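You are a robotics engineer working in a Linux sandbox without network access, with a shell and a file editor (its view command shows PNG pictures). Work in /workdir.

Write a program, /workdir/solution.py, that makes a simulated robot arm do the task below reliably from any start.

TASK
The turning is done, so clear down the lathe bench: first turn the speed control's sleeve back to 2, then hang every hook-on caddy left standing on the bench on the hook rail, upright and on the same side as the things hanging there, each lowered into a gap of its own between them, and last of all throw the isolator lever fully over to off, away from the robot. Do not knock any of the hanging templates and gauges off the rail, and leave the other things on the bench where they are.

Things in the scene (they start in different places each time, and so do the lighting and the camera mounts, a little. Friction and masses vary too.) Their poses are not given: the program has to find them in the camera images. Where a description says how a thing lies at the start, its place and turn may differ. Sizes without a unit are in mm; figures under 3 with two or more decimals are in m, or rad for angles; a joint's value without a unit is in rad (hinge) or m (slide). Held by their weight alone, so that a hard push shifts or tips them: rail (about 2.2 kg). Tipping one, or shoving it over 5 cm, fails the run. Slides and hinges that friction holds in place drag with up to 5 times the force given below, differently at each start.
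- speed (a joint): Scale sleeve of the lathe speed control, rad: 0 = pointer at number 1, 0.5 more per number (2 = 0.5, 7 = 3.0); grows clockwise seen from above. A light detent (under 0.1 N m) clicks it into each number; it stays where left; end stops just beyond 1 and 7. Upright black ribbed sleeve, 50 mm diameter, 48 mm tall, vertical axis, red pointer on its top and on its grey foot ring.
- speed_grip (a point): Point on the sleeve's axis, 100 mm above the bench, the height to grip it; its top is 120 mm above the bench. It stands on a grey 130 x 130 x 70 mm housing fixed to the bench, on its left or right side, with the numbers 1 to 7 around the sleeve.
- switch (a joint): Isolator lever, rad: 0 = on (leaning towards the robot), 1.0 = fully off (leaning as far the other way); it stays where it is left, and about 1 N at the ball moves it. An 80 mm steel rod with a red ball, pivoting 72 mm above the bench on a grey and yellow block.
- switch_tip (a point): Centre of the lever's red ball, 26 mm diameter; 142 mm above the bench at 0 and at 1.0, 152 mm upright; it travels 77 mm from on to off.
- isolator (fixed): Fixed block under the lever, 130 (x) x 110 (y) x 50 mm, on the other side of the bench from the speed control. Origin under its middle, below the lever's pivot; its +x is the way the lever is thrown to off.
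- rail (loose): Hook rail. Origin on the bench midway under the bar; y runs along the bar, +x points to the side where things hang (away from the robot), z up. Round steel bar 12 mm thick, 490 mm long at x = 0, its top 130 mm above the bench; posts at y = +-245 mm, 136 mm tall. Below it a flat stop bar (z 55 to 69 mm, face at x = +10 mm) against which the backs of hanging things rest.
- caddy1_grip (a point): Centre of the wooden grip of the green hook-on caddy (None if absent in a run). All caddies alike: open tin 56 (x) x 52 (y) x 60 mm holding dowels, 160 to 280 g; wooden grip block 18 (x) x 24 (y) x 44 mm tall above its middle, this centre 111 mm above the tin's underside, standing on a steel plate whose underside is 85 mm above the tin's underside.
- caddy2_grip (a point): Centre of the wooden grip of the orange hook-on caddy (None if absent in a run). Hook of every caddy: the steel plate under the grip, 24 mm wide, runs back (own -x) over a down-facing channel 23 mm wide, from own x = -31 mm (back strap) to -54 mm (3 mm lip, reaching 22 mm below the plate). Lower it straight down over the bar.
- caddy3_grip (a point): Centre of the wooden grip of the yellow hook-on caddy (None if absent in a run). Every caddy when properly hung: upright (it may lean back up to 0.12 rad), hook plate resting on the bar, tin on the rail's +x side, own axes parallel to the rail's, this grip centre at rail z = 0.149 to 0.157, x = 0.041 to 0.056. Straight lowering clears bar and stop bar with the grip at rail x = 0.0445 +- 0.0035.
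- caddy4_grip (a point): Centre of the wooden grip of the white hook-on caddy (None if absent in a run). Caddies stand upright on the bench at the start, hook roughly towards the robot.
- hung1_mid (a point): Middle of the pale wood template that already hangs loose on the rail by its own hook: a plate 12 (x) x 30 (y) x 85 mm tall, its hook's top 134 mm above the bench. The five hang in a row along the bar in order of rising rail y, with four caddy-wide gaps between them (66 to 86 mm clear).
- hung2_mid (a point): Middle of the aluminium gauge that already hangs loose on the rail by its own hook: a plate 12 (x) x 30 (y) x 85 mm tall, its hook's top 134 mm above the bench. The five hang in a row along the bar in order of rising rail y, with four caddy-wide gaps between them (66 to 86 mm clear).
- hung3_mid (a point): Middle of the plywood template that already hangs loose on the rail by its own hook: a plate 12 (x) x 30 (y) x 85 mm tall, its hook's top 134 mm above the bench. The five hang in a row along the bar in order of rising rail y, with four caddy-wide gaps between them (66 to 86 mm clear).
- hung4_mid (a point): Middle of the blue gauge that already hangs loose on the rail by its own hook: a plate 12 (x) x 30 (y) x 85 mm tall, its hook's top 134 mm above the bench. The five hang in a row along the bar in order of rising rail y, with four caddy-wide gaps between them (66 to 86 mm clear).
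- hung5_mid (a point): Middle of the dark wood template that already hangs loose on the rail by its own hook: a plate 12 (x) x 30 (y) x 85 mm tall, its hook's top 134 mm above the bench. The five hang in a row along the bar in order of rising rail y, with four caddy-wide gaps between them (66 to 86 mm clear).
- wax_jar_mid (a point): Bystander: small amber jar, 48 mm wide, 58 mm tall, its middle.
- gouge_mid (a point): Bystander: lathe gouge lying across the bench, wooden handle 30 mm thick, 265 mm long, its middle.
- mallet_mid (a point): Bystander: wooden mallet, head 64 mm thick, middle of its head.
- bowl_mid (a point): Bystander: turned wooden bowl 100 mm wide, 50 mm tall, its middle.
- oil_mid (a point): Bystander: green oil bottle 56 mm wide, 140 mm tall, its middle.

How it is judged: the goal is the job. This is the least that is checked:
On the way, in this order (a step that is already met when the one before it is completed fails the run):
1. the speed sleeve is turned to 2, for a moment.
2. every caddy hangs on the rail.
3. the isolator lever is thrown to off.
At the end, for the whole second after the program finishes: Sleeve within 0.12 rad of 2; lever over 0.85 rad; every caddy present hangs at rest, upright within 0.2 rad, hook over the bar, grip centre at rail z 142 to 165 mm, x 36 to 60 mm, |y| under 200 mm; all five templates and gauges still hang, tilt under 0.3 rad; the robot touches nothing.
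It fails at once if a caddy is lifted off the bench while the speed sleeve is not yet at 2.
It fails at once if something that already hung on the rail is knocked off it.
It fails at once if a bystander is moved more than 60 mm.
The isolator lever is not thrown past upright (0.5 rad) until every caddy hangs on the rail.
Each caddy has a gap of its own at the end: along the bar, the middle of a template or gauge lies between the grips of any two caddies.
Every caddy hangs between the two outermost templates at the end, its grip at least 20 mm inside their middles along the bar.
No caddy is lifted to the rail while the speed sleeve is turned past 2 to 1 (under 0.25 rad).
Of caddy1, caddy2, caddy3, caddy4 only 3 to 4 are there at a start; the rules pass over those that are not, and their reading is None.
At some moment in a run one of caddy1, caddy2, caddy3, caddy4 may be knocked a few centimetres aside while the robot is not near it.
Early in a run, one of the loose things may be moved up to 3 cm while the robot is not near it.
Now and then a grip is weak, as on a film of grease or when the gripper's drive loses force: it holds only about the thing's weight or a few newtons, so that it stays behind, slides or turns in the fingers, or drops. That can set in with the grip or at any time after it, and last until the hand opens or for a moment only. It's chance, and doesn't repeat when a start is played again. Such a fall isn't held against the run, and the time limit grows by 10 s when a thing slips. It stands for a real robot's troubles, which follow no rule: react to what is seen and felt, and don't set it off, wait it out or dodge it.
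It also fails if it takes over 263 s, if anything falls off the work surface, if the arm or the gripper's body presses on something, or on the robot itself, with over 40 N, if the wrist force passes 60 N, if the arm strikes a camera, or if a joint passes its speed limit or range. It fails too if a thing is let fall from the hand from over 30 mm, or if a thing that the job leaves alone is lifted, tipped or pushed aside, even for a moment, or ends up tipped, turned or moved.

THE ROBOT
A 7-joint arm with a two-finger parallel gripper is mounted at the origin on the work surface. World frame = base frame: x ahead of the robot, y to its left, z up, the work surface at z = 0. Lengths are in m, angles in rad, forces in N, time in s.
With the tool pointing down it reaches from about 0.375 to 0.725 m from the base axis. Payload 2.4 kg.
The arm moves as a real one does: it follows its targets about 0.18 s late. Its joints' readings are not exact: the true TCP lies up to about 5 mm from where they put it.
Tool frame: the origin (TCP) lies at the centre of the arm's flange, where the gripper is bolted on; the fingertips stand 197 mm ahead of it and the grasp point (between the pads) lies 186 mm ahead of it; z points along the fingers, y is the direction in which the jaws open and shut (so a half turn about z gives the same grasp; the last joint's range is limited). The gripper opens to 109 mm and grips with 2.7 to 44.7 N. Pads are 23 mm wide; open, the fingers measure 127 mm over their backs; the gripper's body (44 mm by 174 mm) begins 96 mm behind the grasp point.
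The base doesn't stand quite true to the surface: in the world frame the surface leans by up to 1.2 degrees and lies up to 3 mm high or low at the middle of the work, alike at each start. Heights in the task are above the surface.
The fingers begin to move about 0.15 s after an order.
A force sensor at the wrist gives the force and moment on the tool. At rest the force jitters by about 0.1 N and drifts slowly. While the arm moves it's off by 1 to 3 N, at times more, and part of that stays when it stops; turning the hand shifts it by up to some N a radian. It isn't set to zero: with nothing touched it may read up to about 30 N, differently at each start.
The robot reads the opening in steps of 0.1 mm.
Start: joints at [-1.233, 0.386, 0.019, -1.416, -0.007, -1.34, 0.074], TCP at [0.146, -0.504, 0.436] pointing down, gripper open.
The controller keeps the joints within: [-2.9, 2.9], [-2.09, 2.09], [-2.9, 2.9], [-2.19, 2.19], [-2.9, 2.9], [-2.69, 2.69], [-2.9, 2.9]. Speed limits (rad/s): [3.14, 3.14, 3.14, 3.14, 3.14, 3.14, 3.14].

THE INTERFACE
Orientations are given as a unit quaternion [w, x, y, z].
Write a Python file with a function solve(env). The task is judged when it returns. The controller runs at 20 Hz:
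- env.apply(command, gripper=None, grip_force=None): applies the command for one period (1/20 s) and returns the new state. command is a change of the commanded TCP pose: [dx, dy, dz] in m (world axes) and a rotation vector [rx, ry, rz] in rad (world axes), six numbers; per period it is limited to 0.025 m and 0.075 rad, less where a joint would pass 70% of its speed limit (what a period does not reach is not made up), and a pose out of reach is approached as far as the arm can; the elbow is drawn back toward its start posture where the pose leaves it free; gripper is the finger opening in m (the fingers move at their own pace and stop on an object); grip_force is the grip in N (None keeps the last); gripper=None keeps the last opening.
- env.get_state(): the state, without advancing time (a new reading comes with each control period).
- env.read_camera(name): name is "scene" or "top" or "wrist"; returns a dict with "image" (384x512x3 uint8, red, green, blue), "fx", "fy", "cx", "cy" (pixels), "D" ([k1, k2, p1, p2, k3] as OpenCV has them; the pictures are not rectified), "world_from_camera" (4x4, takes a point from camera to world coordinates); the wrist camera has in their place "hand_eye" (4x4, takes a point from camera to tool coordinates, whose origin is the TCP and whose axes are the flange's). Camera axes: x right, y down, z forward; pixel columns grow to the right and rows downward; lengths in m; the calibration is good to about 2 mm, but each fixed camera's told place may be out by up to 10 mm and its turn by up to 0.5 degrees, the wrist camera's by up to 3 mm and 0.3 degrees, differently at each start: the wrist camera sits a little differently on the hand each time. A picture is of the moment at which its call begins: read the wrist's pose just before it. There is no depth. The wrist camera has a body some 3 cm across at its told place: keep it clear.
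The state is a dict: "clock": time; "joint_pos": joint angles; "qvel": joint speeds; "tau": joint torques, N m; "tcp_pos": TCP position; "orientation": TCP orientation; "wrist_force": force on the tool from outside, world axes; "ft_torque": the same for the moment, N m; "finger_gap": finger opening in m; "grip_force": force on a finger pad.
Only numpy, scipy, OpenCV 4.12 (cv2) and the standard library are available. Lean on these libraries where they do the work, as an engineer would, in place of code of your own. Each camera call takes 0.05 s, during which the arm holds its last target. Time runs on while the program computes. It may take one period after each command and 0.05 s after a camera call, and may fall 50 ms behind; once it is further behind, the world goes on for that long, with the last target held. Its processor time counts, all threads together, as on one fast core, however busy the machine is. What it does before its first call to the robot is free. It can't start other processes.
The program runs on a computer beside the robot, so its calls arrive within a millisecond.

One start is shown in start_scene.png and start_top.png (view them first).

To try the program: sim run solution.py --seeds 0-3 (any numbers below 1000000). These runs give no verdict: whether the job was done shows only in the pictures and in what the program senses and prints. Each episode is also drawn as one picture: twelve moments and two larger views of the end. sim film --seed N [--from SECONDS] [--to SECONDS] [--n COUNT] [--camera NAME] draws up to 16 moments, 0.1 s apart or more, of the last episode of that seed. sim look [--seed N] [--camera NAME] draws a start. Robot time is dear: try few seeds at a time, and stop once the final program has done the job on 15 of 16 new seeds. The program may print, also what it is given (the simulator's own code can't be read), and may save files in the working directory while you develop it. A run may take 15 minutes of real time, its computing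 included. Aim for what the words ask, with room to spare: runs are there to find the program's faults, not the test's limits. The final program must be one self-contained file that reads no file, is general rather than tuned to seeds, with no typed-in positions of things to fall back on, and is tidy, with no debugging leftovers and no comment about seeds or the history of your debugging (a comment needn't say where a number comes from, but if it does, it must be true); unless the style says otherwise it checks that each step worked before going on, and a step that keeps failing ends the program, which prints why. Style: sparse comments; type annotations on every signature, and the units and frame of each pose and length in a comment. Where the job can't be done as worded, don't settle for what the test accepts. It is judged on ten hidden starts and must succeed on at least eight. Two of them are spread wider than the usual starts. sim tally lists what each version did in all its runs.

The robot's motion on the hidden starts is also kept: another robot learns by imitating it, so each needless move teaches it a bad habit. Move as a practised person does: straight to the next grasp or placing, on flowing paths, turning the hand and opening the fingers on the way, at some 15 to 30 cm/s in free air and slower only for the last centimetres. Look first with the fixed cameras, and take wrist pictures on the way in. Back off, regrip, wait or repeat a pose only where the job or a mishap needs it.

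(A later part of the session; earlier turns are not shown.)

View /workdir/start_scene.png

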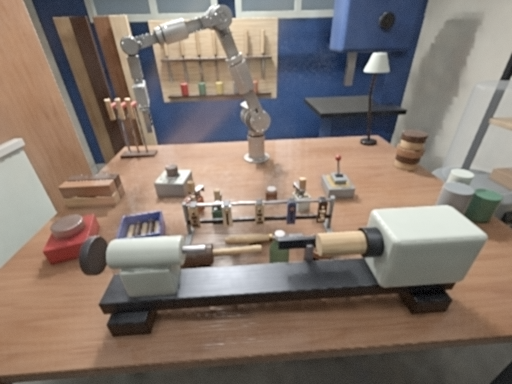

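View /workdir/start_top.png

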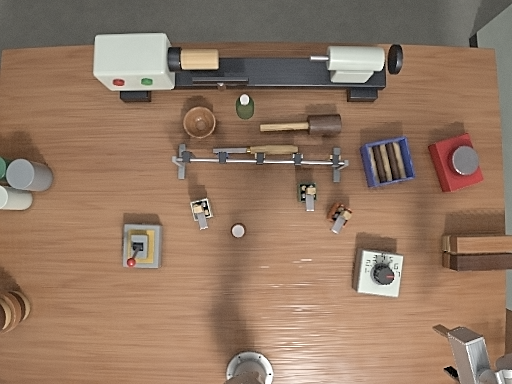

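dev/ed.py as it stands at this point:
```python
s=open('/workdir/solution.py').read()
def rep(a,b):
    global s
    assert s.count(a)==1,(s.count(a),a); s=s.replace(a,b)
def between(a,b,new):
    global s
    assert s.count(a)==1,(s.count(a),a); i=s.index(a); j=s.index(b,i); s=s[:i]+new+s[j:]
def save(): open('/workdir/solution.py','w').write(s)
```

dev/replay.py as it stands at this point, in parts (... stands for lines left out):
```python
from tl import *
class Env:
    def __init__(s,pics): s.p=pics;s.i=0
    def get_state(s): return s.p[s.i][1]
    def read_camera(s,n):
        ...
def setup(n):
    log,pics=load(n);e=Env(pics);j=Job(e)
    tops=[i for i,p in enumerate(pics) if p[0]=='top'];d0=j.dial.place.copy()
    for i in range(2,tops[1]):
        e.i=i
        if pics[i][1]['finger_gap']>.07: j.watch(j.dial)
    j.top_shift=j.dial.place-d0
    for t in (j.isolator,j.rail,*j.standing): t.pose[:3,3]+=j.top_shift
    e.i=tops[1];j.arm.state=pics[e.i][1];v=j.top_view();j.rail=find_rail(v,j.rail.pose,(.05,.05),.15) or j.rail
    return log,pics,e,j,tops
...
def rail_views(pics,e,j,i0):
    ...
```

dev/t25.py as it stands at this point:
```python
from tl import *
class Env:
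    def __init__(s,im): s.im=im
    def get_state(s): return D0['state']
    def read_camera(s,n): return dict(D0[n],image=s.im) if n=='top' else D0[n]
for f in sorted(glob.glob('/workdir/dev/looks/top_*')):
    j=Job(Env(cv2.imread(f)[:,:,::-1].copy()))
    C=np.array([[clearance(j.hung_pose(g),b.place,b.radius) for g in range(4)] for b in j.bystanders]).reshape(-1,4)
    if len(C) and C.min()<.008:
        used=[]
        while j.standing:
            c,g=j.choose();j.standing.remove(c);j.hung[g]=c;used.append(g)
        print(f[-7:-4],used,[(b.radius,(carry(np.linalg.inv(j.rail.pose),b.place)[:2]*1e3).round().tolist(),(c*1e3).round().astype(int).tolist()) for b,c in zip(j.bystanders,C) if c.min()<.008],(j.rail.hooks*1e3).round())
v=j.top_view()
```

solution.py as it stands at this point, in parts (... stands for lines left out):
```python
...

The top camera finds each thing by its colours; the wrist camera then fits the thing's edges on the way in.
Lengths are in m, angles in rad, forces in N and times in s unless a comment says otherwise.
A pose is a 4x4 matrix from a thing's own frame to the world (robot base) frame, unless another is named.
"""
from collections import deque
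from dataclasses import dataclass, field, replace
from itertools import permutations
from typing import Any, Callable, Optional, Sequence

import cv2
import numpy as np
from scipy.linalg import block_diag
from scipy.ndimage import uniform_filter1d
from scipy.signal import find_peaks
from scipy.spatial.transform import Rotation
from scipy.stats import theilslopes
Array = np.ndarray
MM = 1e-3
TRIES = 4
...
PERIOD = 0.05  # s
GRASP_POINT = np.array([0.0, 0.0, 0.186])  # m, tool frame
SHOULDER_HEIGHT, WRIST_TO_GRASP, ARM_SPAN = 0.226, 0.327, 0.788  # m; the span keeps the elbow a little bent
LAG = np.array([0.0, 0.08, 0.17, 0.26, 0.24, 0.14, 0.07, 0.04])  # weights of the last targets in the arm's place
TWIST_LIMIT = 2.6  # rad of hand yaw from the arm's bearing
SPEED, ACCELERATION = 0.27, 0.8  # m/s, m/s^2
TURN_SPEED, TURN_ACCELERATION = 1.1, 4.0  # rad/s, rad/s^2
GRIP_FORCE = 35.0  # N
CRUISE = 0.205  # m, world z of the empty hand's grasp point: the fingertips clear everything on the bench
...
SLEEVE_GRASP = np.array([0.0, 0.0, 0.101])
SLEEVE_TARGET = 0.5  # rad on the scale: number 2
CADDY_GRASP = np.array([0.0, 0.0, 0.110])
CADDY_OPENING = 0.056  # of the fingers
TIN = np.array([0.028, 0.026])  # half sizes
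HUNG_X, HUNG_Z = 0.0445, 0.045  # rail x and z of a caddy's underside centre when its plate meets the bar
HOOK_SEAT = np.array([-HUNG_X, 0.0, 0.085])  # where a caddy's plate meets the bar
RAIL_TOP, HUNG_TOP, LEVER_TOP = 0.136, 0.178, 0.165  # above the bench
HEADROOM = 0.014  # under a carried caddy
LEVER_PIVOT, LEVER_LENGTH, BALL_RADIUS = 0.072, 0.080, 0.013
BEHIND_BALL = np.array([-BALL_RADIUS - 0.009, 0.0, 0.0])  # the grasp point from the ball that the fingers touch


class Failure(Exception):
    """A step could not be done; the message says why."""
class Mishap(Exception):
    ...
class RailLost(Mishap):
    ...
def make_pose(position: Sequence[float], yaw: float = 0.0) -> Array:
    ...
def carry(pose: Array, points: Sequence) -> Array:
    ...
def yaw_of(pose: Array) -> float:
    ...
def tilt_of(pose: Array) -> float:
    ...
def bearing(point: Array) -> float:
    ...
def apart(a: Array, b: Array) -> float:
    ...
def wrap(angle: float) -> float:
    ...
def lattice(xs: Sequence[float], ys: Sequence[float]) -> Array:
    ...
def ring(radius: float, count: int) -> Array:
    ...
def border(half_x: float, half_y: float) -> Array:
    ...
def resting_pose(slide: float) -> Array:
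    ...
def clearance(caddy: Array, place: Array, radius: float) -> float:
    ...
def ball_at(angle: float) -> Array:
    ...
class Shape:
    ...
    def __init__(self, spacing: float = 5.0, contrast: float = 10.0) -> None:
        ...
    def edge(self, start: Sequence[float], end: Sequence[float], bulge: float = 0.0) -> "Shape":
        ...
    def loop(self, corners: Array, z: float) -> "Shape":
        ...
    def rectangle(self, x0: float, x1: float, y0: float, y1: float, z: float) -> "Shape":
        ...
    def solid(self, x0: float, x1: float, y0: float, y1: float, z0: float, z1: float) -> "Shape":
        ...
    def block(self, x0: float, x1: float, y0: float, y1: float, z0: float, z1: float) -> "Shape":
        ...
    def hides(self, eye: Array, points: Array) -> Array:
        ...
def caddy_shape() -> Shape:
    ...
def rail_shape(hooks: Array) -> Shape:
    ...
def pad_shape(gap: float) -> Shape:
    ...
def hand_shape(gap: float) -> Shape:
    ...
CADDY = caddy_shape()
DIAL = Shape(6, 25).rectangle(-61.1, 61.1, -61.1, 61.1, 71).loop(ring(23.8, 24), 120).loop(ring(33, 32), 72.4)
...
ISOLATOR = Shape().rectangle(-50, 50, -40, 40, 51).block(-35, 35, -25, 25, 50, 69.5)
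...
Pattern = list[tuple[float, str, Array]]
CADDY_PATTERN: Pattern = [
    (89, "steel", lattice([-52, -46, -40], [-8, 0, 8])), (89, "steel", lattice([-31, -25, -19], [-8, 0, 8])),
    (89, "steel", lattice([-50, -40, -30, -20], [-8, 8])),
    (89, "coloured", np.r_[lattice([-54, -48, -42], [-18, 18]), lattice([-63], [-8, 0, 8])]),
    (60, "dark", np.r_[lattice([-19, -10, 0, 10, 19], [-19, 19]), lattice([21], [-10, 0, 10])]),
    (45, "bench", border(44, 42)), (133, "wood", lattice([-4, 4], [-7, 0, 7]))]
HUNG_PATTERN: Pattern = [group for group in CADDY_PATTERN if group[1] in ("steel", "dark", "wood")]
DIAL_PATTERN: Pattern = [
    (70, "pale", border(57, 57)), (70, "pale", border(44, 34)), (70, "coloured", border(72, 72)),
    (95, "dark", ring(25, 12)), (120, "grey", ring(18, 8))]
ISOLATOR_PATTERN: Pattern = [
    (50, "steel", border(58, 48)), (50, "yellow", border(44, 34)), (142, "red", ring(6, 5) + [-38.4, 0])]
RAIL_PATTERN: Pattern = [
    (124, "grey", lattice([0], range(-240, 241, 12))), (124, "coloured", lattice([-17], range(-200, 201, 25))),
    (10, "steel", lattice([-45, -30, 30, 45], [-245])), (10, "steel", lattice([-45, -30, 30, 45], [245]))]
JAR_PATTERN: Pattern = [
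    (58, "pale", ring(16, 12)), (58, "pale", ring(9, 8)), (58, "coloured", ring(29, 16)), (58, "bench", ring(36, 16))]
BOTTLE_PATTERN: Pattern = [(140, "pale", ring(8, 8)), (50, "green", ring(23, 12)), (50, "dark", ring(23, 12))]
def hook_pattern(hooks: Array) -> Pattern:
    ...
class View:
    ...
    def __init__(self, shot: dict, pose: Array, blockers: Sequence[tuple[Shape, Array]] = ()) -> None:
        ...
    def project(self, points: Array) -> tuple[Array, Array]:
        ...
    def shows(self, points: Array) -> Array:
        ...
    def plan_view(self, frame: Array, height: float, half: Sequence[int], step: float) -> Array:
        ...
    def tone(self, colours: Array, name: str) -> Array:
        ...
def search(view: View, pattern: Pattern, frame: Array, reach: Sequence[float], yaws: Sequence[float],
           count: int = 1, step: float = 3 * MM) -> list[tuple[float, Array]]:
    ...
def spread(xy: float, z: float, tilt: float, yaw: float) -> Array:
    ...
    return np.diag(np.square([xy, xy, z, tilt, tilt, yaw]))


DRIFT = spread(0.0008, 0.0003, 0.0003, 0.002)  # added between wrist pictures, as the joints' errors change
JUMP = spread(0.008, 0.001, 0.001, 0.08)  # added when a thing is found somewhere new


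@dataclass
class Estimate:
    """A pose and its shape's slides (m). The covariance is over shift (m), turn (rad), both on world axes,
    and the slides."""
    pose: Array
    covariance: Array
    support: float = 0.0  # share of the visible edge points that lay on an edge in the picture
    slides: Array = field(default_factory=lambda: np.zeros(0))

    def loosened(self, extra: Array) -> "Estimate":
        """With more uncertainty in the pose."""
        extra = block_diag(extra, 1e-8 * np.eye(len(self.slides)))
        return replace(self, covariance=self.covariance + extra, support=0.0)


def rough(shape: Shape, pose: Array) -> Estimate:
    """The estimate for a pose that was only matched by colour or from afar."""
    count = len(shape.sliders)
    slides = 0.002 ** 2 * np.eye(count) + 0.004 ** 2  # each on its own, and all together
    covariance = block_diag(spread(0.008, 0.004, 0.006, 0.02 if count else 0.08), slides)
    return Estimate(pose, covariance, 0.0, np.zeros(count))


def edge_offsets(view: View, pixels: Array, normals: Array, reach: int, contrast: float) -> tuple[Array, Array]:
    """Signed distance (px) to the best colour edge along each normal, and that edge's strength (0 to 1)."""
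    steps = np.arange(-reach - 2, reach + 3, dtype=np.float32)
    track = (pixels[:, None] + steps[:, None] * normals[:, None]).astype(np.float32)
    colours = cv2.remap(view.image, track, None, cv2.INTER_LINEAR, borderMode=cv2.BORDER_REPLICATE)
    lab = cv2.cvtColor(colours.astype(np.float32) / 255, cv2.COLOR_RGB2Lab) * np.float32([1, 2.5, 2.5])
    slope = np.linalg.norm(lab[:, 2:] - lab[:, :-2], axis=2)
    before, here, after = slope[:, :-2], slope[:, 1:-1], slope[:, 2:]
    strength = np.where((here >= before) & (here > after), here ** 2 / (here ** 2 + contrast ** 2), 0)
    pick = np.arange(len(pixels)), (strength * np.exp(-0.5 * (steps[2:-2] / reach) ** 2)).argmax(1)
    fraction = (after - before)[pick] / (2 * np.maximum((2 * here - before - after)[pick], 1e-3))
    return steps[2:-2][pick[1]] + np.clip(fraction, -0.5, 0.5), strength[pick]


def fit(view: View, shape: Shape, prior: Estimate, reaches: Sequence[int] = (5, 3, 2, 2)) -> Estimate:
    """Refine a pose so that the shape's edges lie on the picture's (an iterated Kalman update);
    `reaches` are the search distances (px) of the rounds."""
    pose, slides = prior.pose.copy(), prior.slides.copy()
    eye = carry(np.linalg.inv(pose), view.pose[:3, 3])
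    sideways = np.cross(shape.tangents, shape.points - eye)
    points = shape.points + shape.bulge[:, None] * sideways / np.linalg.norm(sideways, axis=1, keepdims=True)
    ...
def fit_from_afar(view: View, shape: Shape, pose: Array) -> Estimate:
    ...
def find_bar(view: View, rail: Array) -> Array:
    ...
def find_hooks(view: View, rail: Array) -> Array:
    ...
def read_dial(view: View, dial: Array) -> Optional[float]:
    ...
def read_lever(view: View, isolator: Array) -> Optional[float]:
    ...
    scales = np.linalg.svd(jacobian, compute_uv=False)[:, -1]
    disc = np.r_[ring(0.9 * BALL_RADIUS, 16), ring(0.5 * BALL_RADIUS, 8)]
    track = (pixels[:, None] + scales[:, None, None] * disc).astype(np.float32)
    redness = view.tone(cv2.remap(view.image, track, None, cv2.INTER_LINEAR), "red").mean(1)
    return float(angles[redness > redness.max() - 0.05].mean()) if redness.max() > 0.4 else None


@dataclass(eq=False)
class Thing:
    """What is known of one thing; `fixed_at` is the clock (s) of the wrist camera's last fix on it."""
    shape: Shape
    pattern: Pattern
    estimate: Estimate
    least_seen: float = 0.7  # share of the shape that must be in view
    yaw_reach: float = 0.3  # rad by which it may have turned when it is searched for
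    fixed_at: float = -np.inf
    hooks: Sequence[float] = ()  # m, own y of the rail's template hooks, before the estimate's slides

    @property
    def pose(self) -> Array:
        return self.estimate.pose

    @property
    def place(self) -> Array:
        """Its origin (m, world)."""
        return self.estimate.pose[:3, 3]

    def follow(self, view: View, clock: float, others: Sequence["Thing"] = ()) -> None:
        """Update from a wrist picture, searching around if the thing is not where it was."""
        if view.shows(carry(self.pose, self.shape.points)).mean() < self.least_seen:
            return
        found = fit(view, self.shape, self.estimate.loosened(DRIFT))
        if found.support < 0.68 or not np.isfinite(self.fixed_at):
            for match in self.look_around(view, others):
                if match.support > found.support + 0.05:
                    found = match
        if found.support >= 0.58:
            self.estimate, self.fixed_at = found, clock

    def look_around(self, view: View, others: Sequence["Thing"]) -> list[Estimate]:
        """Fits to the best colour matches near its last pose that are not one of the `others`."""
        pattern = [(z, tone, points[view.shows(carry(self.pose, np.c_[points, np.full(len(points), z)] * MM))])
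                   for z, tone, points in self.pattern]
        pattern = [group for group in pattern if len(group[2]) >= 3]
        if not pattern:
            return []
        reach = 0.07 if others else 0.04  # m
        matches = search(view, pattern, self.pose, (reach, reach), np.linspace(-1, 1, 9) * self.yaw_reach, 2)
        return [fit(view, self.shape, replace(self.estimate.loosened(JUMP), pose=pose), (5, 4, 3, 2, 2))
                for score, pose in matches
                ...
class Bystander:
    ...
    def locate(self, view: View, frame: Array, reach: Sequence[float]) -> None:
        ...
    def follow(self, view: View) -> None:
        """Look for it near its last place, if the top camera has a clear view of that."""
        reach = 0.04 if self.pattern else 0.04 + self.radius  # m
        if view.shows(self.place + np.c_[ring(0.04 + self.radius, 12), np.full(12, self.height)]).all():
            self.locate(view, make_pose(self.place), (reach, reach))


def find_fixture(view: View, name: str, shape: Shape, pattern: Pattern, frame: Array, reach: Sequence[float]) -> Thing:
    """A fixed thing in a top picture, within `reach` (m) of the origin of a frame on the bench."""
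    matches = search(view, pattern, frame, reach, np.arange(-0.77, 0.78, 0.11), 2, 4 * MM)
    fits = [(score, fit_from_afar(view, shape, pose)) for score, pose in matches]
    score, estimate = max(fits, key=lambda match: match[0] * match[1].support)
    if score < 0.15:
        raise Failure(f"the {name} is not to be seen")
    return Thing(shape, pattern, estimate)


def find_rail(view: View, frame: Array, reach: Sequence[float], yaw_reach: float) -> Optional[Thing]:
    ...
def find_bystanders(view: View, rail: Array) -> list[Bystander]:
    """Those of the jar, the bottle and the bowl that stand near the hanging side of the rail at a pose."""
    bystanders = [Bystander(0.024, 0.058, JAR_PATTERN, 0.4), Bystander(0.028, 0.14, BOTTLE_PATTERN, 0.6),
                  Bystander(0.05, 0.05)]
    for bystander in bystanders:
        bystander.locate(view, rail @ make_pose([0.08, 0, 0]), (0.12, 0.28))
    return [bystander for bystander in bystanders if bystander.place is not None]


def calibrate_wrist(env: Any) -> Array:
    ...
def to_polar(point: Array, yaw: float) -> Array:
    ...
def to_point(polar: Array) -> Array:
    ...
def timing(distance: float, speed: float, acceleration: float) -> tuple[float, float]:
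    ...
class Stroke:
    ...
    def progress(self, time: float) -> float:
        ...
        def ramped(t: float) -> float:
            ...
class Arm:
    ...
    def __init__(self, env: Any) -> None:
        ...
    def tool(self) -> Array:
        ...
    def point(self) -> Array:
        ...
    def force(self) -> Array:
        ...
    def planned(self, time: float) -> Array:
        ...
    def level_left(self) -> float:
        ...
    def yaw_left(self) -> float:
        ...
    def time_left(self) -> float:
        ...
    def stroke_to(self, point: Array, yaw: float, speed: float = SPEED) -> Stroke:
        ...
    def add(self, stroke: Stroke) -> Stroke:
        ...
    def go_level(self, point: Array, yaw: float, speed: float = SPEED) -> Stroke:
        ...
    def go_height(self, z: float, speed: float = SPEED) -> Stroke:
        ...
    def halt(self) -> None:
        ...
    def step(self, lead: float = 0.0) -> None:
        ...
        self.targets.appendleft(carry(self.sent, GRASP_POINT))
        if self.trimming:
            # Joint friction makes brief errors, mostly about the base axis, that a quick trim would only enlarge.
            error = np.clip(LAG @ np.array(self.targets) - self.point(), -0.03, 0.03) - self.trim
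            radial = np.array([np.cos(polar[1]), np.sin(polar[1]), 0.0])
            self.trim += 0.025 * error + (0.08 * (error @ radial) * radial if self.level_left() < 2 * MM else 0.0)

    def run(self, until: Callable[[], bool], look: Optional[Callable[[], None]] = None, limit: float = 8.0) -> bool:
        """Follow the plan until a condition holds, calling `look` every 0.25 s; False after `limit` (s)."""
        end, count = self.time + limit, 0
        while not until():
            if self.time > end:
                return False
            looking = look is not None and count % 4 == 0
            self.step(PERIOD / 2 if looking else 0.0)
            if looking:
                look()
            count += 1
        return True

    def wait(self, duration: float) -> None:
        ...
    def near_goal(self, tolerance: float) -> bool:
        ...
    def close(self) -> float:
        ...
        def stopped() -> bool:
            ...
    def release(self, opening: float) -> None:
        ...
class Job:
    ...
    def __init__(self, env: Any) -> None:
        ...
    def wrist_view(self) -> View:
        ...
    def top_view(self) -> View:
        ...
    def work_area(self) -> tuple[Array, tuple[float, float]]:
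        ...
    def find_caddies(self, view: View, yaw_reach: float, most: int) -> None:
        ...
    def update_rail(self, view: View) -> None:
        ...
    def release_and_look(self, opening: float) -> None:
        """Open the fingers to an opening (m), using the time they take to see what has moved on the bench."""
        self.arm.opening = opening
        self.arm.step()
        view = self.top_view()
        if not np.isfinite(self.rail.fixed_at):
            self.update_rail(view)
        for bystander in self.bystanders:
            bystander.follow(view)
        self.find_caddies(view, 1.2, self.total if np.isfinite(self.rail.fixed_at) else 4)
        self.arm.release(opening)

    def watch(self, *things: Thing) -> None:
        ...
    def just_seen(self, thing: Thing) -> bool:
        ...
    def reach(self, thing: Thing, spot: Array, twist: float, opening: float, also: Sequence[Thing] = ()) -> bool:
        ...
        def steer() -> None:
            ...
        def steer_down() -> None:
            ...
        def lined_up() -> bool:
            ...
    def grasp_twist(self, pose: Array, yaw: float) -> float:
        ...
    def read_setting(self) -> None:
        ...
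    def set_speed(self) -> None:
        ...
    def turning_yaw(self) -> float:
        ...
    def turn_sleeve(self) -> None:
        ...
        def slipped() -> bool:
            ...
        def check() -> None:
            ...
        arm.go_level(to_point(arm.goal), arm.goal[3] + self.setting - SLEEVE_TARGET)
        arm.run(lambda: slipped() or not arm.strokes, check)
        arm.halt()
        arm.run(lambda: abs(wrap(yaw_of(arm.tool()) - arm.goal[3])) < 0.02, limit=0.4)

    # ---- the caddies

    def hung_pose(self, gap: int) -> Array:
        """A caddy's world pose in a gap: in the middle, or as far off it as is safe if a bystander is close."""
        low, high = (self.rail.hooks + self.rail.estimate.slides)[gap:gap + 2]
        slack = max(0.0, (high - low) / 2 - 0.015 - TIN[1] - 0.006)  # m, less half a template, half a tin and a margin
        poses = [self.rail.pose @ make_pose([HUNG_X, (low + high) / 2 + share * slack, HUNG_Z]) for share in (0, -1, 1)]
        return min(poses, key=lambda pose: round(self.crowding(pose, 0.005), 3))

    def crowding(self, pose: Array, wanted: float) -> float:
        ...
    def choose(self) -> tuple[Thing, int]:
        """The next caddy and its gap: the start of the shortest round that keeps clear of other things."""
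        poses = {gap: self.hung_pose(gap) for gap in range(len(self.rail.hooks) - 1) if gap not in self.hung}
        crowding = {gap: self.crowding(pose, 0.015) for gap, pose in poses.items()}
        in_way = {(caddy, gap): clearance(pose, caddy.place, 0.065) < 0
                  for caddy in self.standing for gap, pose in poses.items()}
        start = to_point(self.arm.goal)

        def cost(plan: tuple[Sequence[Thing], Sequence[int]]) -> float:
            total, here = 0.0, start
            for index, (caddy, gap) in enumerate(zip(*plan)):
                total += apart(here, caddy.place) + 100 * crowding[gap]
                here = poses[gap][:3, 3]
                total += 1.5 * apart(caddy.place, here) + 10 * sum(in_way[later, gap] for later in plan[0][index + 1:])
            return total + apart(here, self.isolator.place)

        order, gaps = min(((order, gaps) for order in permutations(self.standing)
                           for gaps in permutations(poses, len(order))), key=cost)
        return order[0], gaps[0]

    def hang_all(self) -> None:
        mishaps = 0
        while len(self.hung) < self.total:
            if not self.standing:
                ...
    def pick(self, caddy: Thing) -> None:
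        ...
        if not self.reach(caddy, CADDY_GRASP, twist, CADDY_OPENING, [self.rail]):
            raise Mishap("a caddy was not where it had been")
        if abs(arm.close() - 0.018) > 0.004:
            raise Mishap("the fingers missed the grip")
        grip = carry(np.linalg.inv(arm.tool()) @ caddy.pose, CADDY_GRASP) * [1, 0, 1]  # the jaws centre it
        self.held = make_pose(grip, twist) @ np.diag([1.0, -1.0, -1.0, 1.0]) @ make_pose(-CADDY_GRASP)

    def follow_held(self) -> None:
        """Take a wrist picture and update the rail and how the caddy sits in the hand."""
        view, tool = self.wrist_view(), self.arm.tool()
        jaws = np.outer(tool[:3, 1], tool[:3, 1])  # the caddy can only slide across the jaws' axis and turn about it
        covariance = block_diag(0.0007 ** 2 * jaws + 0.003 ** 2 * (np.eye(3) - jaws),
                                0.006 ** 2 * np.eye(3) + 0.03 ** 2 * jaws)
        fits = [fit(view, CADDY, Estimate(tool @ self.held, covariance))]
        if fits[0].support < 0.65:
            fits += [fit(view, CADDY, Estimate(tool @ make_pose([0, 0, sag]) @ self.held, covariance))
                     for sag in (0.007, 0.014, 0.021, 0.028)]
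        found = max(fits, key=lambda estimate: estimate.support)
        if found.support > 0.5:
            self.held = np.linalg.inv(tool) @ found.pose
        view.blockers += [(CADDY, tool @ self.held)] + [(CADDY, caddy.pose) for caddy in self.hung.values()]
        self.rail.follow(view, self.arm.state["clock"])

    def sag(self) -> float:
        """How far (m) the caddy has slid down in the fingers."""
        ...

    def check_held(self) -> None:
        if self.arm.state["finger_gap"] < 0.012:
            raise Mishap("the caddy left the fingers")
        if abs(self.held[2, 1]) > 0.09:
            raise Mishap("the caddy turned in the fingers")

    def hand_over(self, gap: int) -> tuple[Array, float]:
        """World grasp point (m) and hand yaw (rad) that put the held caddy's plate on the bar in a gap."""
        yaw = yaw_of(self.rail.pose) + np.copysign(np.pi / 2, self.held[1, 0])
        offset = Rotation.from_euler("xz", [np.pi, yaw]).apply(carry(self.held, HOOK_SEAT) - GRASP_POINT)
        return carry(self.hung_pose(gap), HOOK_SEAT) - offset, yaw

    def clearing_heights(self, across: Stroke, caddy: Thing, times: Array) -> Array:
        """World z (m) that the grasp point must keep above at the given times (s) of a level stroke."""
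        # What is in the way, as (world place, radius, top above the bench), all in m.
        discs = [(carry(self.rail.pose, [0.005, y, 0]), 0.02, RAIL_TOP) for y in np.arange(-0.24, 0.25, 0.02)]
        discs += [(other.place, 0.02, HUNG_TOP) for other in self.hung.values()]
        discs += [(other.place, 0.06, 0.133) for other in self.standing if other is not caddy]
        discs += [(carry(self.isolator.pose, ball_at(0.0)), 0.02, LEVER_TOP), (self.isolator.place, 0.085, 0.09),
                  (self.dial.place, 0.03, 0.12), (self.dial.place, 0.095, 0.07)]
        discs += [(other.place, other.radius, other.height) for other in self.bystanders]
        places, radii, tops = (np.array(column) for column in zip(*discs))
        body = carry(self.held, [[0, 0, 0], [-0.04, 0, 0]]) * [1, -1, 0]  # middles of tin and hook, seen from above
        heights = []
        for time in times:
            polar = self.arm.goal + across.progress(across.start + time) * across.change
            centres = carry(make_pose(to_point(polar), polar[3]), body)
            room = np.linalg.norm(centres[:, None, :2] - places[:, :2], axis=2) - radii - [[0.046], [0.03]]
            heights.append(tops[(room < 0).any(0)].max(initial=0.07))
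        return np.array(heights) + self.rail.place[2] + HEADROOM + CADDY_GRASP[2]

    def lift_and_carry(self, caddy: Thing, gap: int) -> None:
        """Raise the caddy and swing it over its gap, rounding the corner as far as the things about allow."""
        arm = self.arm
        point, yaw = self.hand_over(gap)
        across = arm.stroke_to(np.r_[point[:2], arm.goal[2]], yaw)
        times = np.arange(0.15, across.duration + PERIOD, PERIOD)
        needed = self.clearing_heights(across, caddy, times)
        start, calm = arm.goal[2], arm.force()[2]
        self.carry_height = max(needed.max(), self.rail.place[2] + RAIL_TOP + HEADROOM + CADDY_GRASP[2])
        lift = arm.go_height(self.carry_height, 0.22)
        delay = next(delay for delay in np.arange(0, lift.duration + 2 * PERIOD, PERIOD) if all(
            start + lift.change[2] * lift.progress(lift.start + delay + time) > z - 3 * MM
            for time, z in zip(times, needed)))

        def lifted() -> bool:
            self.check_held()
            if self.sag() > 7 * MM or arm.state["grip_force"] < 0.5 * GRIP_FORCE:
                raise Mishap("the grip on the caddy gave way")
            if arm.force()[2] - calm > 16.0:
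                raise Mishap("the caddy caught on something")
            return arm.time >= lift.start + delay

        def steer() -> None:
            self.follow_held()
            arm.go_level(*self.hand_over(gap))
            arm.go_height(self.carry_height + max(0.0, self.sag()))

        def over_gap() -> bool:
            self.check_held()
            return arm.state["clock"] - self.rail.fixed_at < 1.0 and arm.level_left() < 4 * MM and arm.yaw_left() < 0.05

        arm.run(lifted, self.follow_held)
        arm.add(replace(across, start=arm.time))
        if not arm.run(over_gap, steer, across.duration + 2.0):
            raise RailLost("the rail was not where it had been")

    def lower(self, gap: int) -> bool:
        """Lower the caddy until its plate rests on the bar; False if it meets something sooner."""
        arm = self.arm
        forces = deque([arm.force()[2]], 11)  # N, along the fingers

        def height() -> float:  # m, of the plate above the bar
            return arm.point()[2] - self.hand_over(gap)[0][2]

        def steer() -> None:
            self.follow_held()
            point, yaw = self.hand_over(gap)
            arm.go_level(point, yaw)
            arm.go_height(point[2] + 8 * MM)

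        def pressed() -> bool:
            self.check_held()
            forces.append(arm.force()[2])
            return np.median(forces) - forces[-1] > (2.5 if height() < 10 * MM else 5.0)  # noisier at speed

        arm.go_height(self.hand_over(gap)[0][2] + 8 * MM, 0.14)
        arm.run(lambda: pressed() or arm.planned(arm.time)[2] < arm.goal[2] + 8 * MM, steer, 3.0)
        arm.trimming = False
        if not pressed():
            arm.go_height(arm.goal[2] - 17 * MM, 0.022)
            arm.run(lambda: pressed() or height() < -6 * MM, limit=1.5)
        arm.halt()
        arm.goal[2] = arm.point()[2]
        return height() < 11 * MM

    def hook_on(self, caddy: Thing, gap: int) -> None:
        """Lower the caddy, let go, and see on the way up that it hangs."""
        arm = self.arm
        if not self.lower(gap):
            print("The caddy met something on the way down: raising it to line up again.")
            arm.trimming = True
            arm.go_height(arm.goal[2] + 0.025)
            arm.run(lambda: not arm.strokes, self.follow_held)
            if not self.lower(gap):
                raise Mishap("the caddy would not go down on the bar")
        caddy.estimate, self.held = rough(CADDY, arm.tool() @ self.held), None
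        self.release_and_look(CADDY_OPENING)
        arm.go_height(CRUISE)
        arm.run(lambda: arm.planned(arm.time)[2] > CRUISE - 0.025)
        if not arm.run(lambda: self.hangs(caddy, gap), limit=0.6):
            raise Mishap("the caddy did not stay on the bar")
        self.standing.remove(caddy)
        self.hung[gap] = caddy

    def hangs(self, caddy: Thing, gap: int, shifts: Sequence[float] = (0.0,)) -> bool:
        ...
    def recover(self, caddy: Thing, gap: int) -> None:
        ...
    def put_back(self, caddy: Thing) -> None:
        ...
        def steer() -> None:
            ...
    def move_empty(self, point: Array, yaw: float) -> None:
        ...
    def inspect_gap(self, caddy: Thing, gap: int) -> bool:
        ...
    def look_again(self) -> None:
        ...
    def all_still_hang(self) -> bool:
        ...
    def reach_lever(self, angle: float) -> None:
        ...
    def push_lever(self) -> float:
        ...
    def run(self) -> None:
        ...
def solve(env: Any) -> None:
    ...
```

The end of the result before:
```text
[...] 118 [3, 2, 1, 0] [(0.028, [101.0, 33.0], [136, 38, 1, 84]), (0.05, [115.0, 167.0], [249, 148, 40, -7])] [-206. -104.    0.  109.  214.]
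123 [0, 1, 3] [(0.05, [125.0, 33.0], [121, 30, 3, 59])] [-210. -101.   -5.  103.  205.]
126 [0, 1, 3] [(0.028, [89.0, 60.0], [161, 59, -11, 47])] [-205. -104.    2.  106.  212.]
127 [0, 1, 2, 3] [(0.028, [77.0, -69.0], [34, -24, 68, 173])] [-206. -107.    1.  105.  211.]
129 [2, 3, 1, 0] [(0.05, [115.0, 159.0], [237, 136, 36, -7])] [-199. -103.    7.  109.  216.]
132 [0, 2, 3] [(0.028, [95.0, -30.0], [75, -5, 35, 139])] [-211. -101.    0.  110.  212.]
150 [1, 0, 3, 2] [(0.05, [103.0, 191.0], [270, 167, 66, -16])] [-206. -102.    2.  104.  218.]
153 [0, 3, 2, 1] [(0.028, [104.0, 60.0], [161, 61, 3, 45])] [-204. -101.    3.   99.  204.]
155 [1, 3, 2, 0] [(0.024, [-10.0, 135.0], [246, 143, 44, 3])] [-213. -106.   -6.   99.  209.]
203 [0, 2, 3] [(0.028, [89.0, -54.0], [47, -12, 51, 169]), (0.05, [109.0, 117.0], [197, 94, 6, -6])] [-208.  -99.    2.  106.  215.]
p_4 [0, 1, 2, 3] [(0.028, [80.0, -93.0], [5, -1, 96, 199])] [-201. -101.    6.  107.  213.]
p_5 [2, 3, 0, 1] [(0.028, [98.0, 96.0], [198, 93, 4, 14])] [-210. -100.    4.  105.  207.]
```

```bash
cd /workdir/dev; cat > t26.py <<'E'
from replay import *
c=[]
for s in (127,150,118,117):
    i=cv2.imread('looks/top_%d.png'%s)[80:200,170:340];i=cv2.resize(i,None,fx=4,fy=4,interpolation=cv2.INTER_CUBIC);cv2.putText(i,str(s),(5,25),0,.9,(0,255,255),2);c.append(i)
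cv2.imwrite('b.png',np.vstack([np.hstack(c[:2]),np.hstack(c[2:])]))
c=[]
for n,ts in (('7585',(12.2,16.9,17.3)),('7957',(15.2,20.6,21)),('8226',(14.6,15,20.6))):
    log,pics,e,j,tops=setup(n)
    V=list(rail_views(pics,e,j,tops[1]))
    for s,v in V[:25]: j.rail.follow(v,s['clock'])
    for t in ts:
        s,v=min(V,key=lambda x:abs(x[0]['clock']-t))
        for b in j.bystanders:
            F=make_pose([*b.place[:2],j.rail.place[2]]);i=v.plan_view(F,b.height,(120,120),.5*MM)[::-1,::-1,::-1].copy()
            cv2.putText(i,'%s %.1f z%.0f'%(n,s['clock'],j.rail.place[2]*1e3),(5,15),0,.5,(0,255,255),1);cv2.drawMarker(i,(120,120),(0,0,255),0,8);c.append(i)
c+=[c[0]*0]*(-len(c)%6);cv2.imwrite('a.png',np.vstack([np.hstack(c[i:i+6]) for i in range(0,len(c),6)]))
E
sed -i 's/for t in (j.isolator,j.rail,\*j.standing): t.pose\[:3,3\]+=j.top_shift/for t in (j.isolator,j.rail,*j.standing,*j.bystanders): t.place[:]+=j.top_shift/' replay.py; python t26.py
```

View /workdir/dev/b.png

View /workdir/dev/a.png

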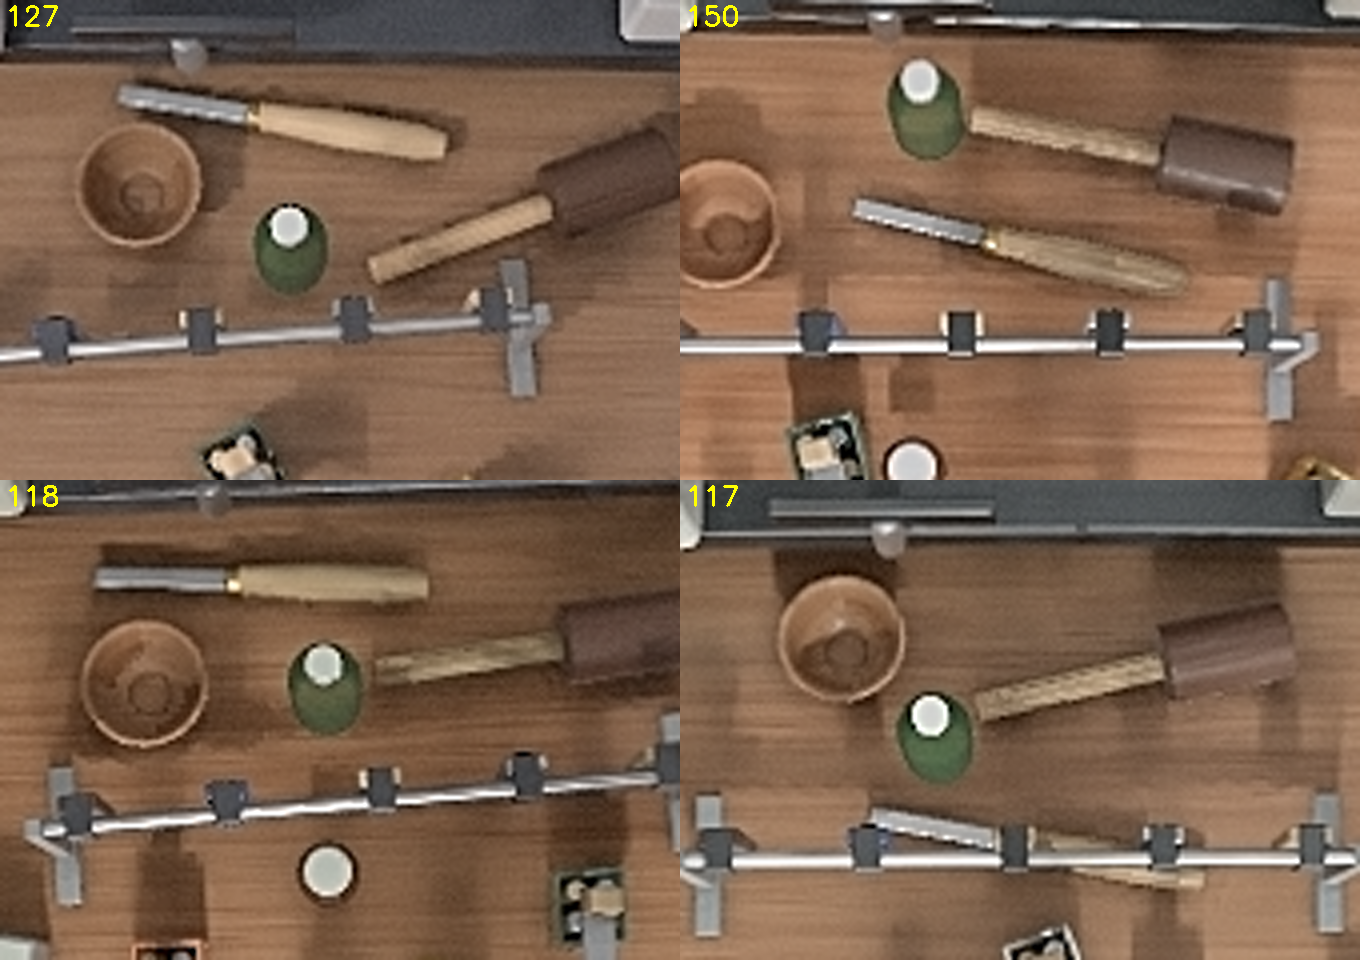

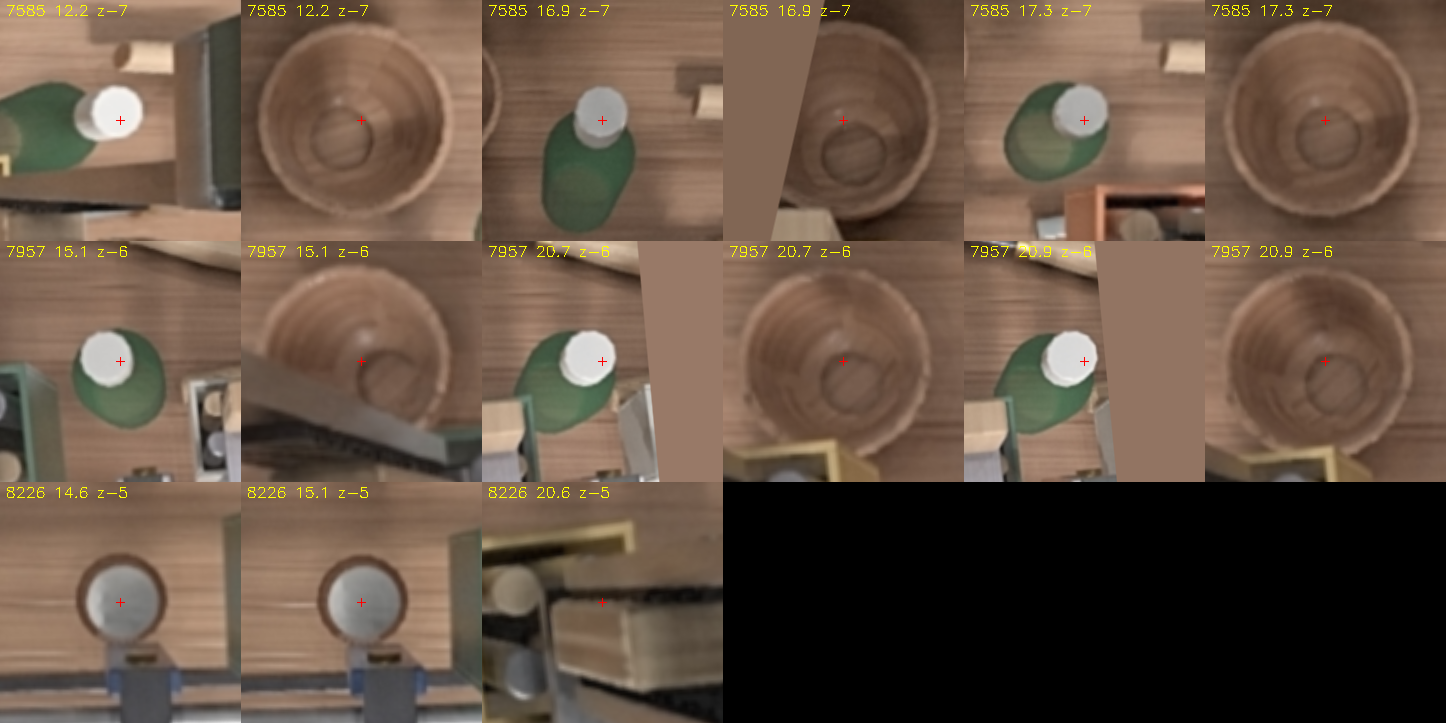

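```bash
cd /workdir/dev; cp ../solution.py sol_v10.py; python - <<'E'
from ed import *
between('@dataclass\nclass Bystander','def find_fixture','''@dataclass
class Bystander:
    """A round thing tall enough to be in the way of a hanging caddy; one without a pattern is found by its rim."""
    name: str
    radius: float  # m
    height: float  # m
    top: Shape
    pattern: Optional[Pattern] = None
    least_score: float = 0.0
    place: Optional[Array] = None  # m, world

    def match(self, view: View, frame: Array, reach: Sequence[float]) -> Optional[Array]:
        """Its world place (m) in a top picture, within `reach` (m) of the origin of a frame on the bench."""
        if self.pattern:
            score, pose = search(view, self.pattern, frame, reach, [0.0])[0]
            return self.refined(view, pose[:3, 3], (2, 1, 1)) if score > self.least_score else None
        step = 2 * MM  # m per cell
        half, rim = np.ceil(np.asarray(reach) / step).astype(int), round(self.radius / step)
        plan = cv2.cvtColor(view.plan_view(frame, self.height, half, step), cv2.COLOR_RGB2GRAY)
        circles = cv2.HoughCircles(plan, cv2.HOUGH_GRADIENT, 1, 100, param1=40, param2=18,
                                   minRadius=rim - 1, maxRadius=rim + 2)
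        return None if circles is None else carry(frame, [*(circles[0, 0, 1::-1] - half) * step, 0])

    def refined(self, view: View, place: Array, reaches: Sequence[int] = (7, 4, 2, 2)) -> Array:
        """A world place (m) corrected by the outline of its top, if the picture shows that."""
        found = fit(view, self.top, Estimate(make_pose(place), spread(0.005, 1e-4, 1e-4, 1e-4)), reaches)
        return found.pose[:3, 3] if found.support > 0.6 else place

    def update_from_top(self, view: View) -> None:
        """See whether it has been moved, if the top camera has a clear view of its place."""
        if view.shows(self.place + np.c_[ring(0.04 + self.radius, 12), np.full(12, self.height)]).all():
            reach = 0.04 if self.pattern else 0.04 + self.radius  # m
            place = self.match(view, make_pose(self.place), (reach, reach))
            if place is not None and apart(place, self.place) > 0.01:
                self.place = place


''')
between('    bystanders = [Bystander(0.024','    return [bystander for','''    bystanders = [
        Bystander("jar", 0.024, 0.058, Shape().loop(ring(19, 48), 58), JAR_PATTERN, 0.4),
        Bystander("oil bottle", 0.028, 0.14, Shape().loop(ring(13, 48), 140), BOTTLE_PATTERN, 0.6),
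        Bystander("bowl", 0.049, 0.05, Shape().loop(ring(48.5, 48), 50).loop(ring(44.5, 48), 50))]
    for bystander in bystanders:
        bystander.place = bystander.match(view, rail @ make_pose([0.08, 0, 0]), (0.12, 0.28))
''')
rep('bystander.follow(view)','bystander.update_from_top(view)')
between('    def hung_pose(','        in_way =','''    def gap_pose(self, gap: int, side: int = 0, snug: bool = False) -> Array:
        """A caddy's world pose in the middle of a gap or to one side (+-1 along rail y); if `snug`, as close to the
        template and the stop bar as it can go."""
        low, high = (self.rail.hooks + self.rail.estimate.slides)[gap:gap + 2]
        inset, margin = (0.002, 0.002) if snug else (0.0, 0.006)  # m, rail x and y
        slack = max(0.0, (high - low) / 2 - TEMPLATE_HALF_WIDTH - TIN[1] - margin)
        return self.rail.pose @ make_pose([HUNG_X - inset, (low + high) / 2 + side * slack, HUNG_Z])

    def crowding(self, pose: Array, wanted: float) -> float:
        """By how much (m) the bystanders come closer than `wanted` (m) to the tin of a caddy at a world pose."""
        return sum(max(0.0, wanted - clearance(pose, other.place, other.radius)) for other in self.bystanders)

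    def touched(self, pose: Array, depth: float = 0.0) -> list[Bystander]:
        """The bystanders that reach more than `depth` (m) into the tin of a caddy at a world pose."""
        return [other for other in self.bystanders if clearance(pose, other.place, other.radius) < -depth]

    def best_seat(self, gap: int) -> tuple[int, bool]:
        """The side and snugness for `gap_pose` that keep best clear of the bystanders."""
        seats = [(side, snug) for snug in (False, True) for side in (0, -1, 1)]
        seat = min(seats, key=lambda seat: round(self.crowding(self.gap_pose(gap, *seat), 0.005), 3))
        touched = self.touched(self.gap_pose(gap, *seat))
        if touched and all(other.height < LOW_RIM for other in touched):
            # A rim under one corner would tip the caddy sideways; under its middle it does not.
            return min(seats[:3], key=lambda seat: apart(self.gap_pose(gap, *seat)[:3, 3], touched[0].place))
        return seat

    def choose(self) -> tuple[Thing, int]:
        """The next caddy and its gap: the start of the shortest round that keeps clear of other things."""
        free = {gap: self.gap_pose(gap, *self.best_seat(gap))
                for gap in range(len(self.rail.hooks) - 1) if gap not in self.hung}
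        blockers = {gap: [other.name for other in self.touched(pose, 0.014) if other.height > LOW_RIM]
                    for gap, pose in free.items()}
        poses = {gap: pose for gap, pose in free.items() if not blockers[gap]}
        if not poses:
            raise Failure(f"the {next(iter(blockers.values()))[0]} stands in the last gap and is not to be moved")
        crowding = {gap: self.crowding(pose, 0.015) for gap, pose in poses.items()}
''')
rep('''        order, gaps = min(((order, gaps) for order in permutations(self.standing)
                           for gaps in permutations(poses, len(order))), key=cost)
''','''        count = min(len(self.standing), len(poses))
        order, gaps = min(product(permutations(self.standing, count), permutations(poses, count)), key=cost)
''')
rep('import permutations','import permutations, product')
rep('''HEADROOM = 0.014''','''TEMPLATE_HALF_WIDTH = 0.015
LOW_RIM = 0.055  # a caddy still hooks over the bar with its front edge on something lower than this
HEADROOM = 0.014''')
between('    def hand_over(','    def clearing_heights','''    def hand_over(self, pose: Array) -> tuple[Array, float]:
        """World grasp point (m) and hand yaw (rad) that bring the held caddy's plate to that of a world pose."""
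        yaw = yaw_of(pose) + np.copysign(np.pi / 2, self.held[1, 0])
        offset = Rotation.from_euler("xz", [np.pi, yaw]).apply(carry(self.held, HOOK_SEAT) - GRASP_POINT)
        return carry(pose, HOOK_SEAT) - offset, yaw

''')
rep('''        point, yaw = self.hand_over(gap)
        across''','''        point, yaw = self.hand_over(self.gap_pose(gap, self.best_seat(gap)[0]))
        across''')
rep('''            self.follow_held()
            arm.go_level(*self.hand_over(gap))
''','''            view = self.follow_held()
            for other in self.bystanders:
                if apart(other.place, point) < 0.15:
                    other.place = other.refined(view, np.r_[other.place[:2], self.rail.place[2]])
            arm.go_level(*self.hand_over(self.gap_pose(gap, self.best_seat(gap)[0])))
''')
rep('''    def follow_held(self) -> None:
        """Take a wrist picture and update the rail and how the caddy sits in the hand."""''','''    def follow_held(self) -> View:
        """Take a wrist picture, and update from it the rail and how the caddy sits in the hand."""''')
rep('''        self.rail.follow(view, self.arm.state["clock"])

    def sag''','''        self.rail.follow(view, self.arm.state["clock"])
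        return view

    def sag''')
rep('look: Optional[Callable[[], None]]','look: Optional[Callable[[], Any]]')
between('    def lower(','        caddy.estimate, self.held = rough','''    def lower(self, gap: int, side: int, snug: bool) -> bool:
        """Lower the caddy until its plate rests on the bar; False if it meets something sooner."""
        arm = self.arm
        forces = deque([arm.force()[2]], 11)  # N, along the fingers

        def seat() -> tuple[Array, float]:  # world grasp point (m) and yaw (rad); snug only between the templates
            return self.hand_over(self.gap_pose(gap, side, snug and arm.point()[2] < arm.goal[2] + 0.06))

        def height() -> float:  # m, of the plate above the bar
            return arm.point()[2] - seat()[0][2]

        def steer() -> None:
            self.follow_held()
            point, yaw = seat()
            arm.go_level(point, yaw)
            arm.go_height(point[2] + 8 * MM)

        def pressed() -> bool:
            self.check_held()
            forces.append(arm.force()[2])
            return np.median(forces) - forces[-1] > (2.5 if height() < 10 * MM else 5.0)  # noisier at speed

        arm.go_height(seat()[0][2] + 8 * MM, 0.14)
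        arm.run(lambda: pressed() or arm.planned(arm.time)[2] < arm.goal[2] + 8 * MM, steer, 3.0)
        arm.trimming = False
        if not pressed():
            arm.go_level(*seat())
            arm.go_height(arm.goal[2] - 17 * MM, 0.022)
            arm.run(lambda: pressed() or height() < -6 * MM, limit=1.5)
        arm.halt()
        arm.goal[2] = arm.point()[2]
        return height() < 11 * MM

    def hook_on(self, caddy: Thing, gap: int) -> None:
        """Lower the caddy, let go, and see on the way up that it hangs."""
        arm, (side, snug) = self.arm, self.best_seat(gap)
        for other in self.touched(self.gap_pose(gap, side, snug)):
            print(f"The {other.name} reaches into a gap that is needed: the caddy will touch it.")
        if not self.lower(gap, side, snug):
            print("The caddy met something on the way down: raising it to line up again.")
            arm.trimming = True
            arm.go_height(arm.goal[2] + 0.025)
            arm.run(lambda: not arm.strokes, self.follow_held)
            if not self.lower(gap, side, False):
                raise Mishap("the caddy would not go down on the bar")
''')
import ed
ed.s=ed.s.replace('self.hung_pose(gap)','self.gap_pose(gap)')
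rep('self.gap_pose(gap)[:3, 3]) < 0.025','self.gap_pose(gap)[:3, 3]) < 0.03')
save()
E
grep -n "hung_pose\|hand_over" ../solution.py; awk 'length>120' ../solution.py
sed -i 's/j.hung_pose(g)/j.gap_pose(g,*j.best_seat(g))/' t25.py; sed -i 's/            c,g=j.choose();j.standing/            try: c,g=j.choose()\n            except Failure as x: print(x);break\n            j.standing/; s/print(f\[-7:-4\],used,/print(f[-7:-4],[(g,j.best_seat(g)) for g in used if j.best_seat(g)!=(0,False)],/; s/,(j.rail.hooks\*1e3).round())/)/' t25.py; python t25.py
cat > t27.py <<'E'
from replay import *
for n in ('7585','7957','8226','9208','2719'):
    log,pics,e,j,tops=setup(n);out={b.name:[] for b in j.bystanders}
    p0={b.name:b.place.copy() for b in j.bystanders};T=0
    for s,v in list(rail_views(pics,e,j,tops[1]))[:75]:
        j.rail.follow(v,s['clock'])
        if abs(s['finger_gap']-.018)>.002 or s['tcp_pos'][2]<.4: continue
        for b in j.bystanders:
            q=np.r_[b.place[:2],j.rail.place[2]];t=time.process_time();r=b.refined(v,q);T=max(T,time.process_time()-t)
            if r is not q: b.place=r;out[b.name].append('%.0f:%.0f,%.0f'%(s['clock'],*(carry(np.linalg.inv(j.rail.pose),r)[:2]*1e3)))
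    for k in out: print(n,k,(carry(np.linalg.inv(j.rail.pose),p0[k])[:2]*1e3).round(),*out[k],round(T,4))
E
python t27.py
```

```text
1080:    def hand_over(self, pose: Array) -> tuple[Array, float]:
1108:        point, yaw = self.hand_over(self.gap_pose(gap, self.best_seat(gap)[0]))
1132:            arm.go_level(*self.hand_over(self.gap_pose(gap, self.best_seat(gap)[0])))
1150:            return self.hand_over(self.gap_pose(gap, side, snug and arm.point()[2] < arm.goal[2] + 0.06))
107 [] [(0.024, [-15.0, 30.0], [131, 34, 7, 80])]
108 [] [(0.049, [125.0, 145.0], [236, 132, 38, 5])]
110 [(2, (0, True))] [(0.028, [93.0, 64.0], [164, 60, -5, 47])]
113 [(2, (-1, True))] [(0.024, [40.0, 105.0], [206, 104, 8, 5])]
114 [] [(0.049, [127.0, 125.0], [214, 113, 23, 7])]
117 [(2, (0, True))] [(0.028, [96.0, 64.0], [165, 62, -2, 47])]
118 [(3, (1, False)), (2, (1, True))] [(0.028, [98.0, 32.0], [135, 36, 0, 84]), (0.049, [115.0, 167.0], [250, 149, 38, -6])]
123 [] [(0.049, [125.0, 33.0], [122, 31, 6, 60])]
126 [] [(0.028, [86.0, 62.0], [163, 60, -13, 45])]
the oil bottle stands in the last gap and is not to be moved
127 [] [(0.028, [74.0, -66.0], [36, -24, 65, 170])]
129 [(3, (-1, False))] [(0.049, [115.0, 159.0], [238, 137, 37, -6])]
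132 [] [(0.028, [97.0, -27.0], [77, -1, 33, 136])]
150 [(3, (1, False))] [(0.049, [103.0, 191.0], [271, 168, 67, -18])]
153 [] [(0.028, [106.0, 59.0], [161, 61, 6, 46])]
155 [] [(0.024, [-8.0, 134.0], [244, 142, 42, 0])]
203 [(2, (-1, False)), (3, (-1, False))] [(0.028, [87.0, -52.0], [49, -11, 49, 152]), (0.049, [109.0, 117.0], [198, 96, 7, -11])]
p_4 [(1, (1, True))] [(0.028, [80.0, -90.0], [8, 0, 92, 196])]
p_5 [] [(0.028, [101.0, 98.0], [201, 95, 5, 15])]
7585 oil bottle [91. 63.] 11:95,63 12:95,63 12:95,63 12:95,63 17:94,62 17:94,62 17:95,63 18:95,63 18:95,63 23:102,62 23:103,62 23:102,62 23:102,62 24:103,62 0.0048
7585 bowl [149. 163.] 11:151,165 12:151,165 12:151,165 12:151,165 17:151,164 17:151,164 18:151,164 18:151,164 23:151,164 23:152,164 23:152,164 23:151,164 24:151,164 0.0048
7957 oil bottle [  82. -100.] 14:83,-96 15:82,-97 15:82,-96 15:82,-96 15:82,-96 20:83,-98 20:82,-98 20:83,-98 21:83,-98 0.0051
7957 bowl [141.  53.] 20:140,59 20:139,59 20:139,59 21:139,58 27:140,59 27:140,59 27:140,59 27:140,59 28:140,58 0.0051
8226 jar [ 44. 108.] 14:44,105 14:44,105 15:44,106 15:43,106 15:43,106 0.0042
9208 oil bottle [99. 77.] 12:102,78 13:103,78 13:102,77 13:102,77 13:103,77 18:103,77 18:103,77 19:103,77 0.0039
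9208 bowl [132. 229.] 12:130,225 12:130,225 13:130,225 13:130,225 13:131,225 13:131,225 18:131,224 18:131,224 19:132,224 0.0039
2719 oil bottle [189. 106.] 15:194,114 15:194,114 22:193,106 0.0035
2719 bowl [158. 218.] 14:163,209 14:161,219 15:162,219 15:161,218 15:161,218 20:160,214 21:161,214 21:161,214 22:157,215 22:160,214 0.0035
```

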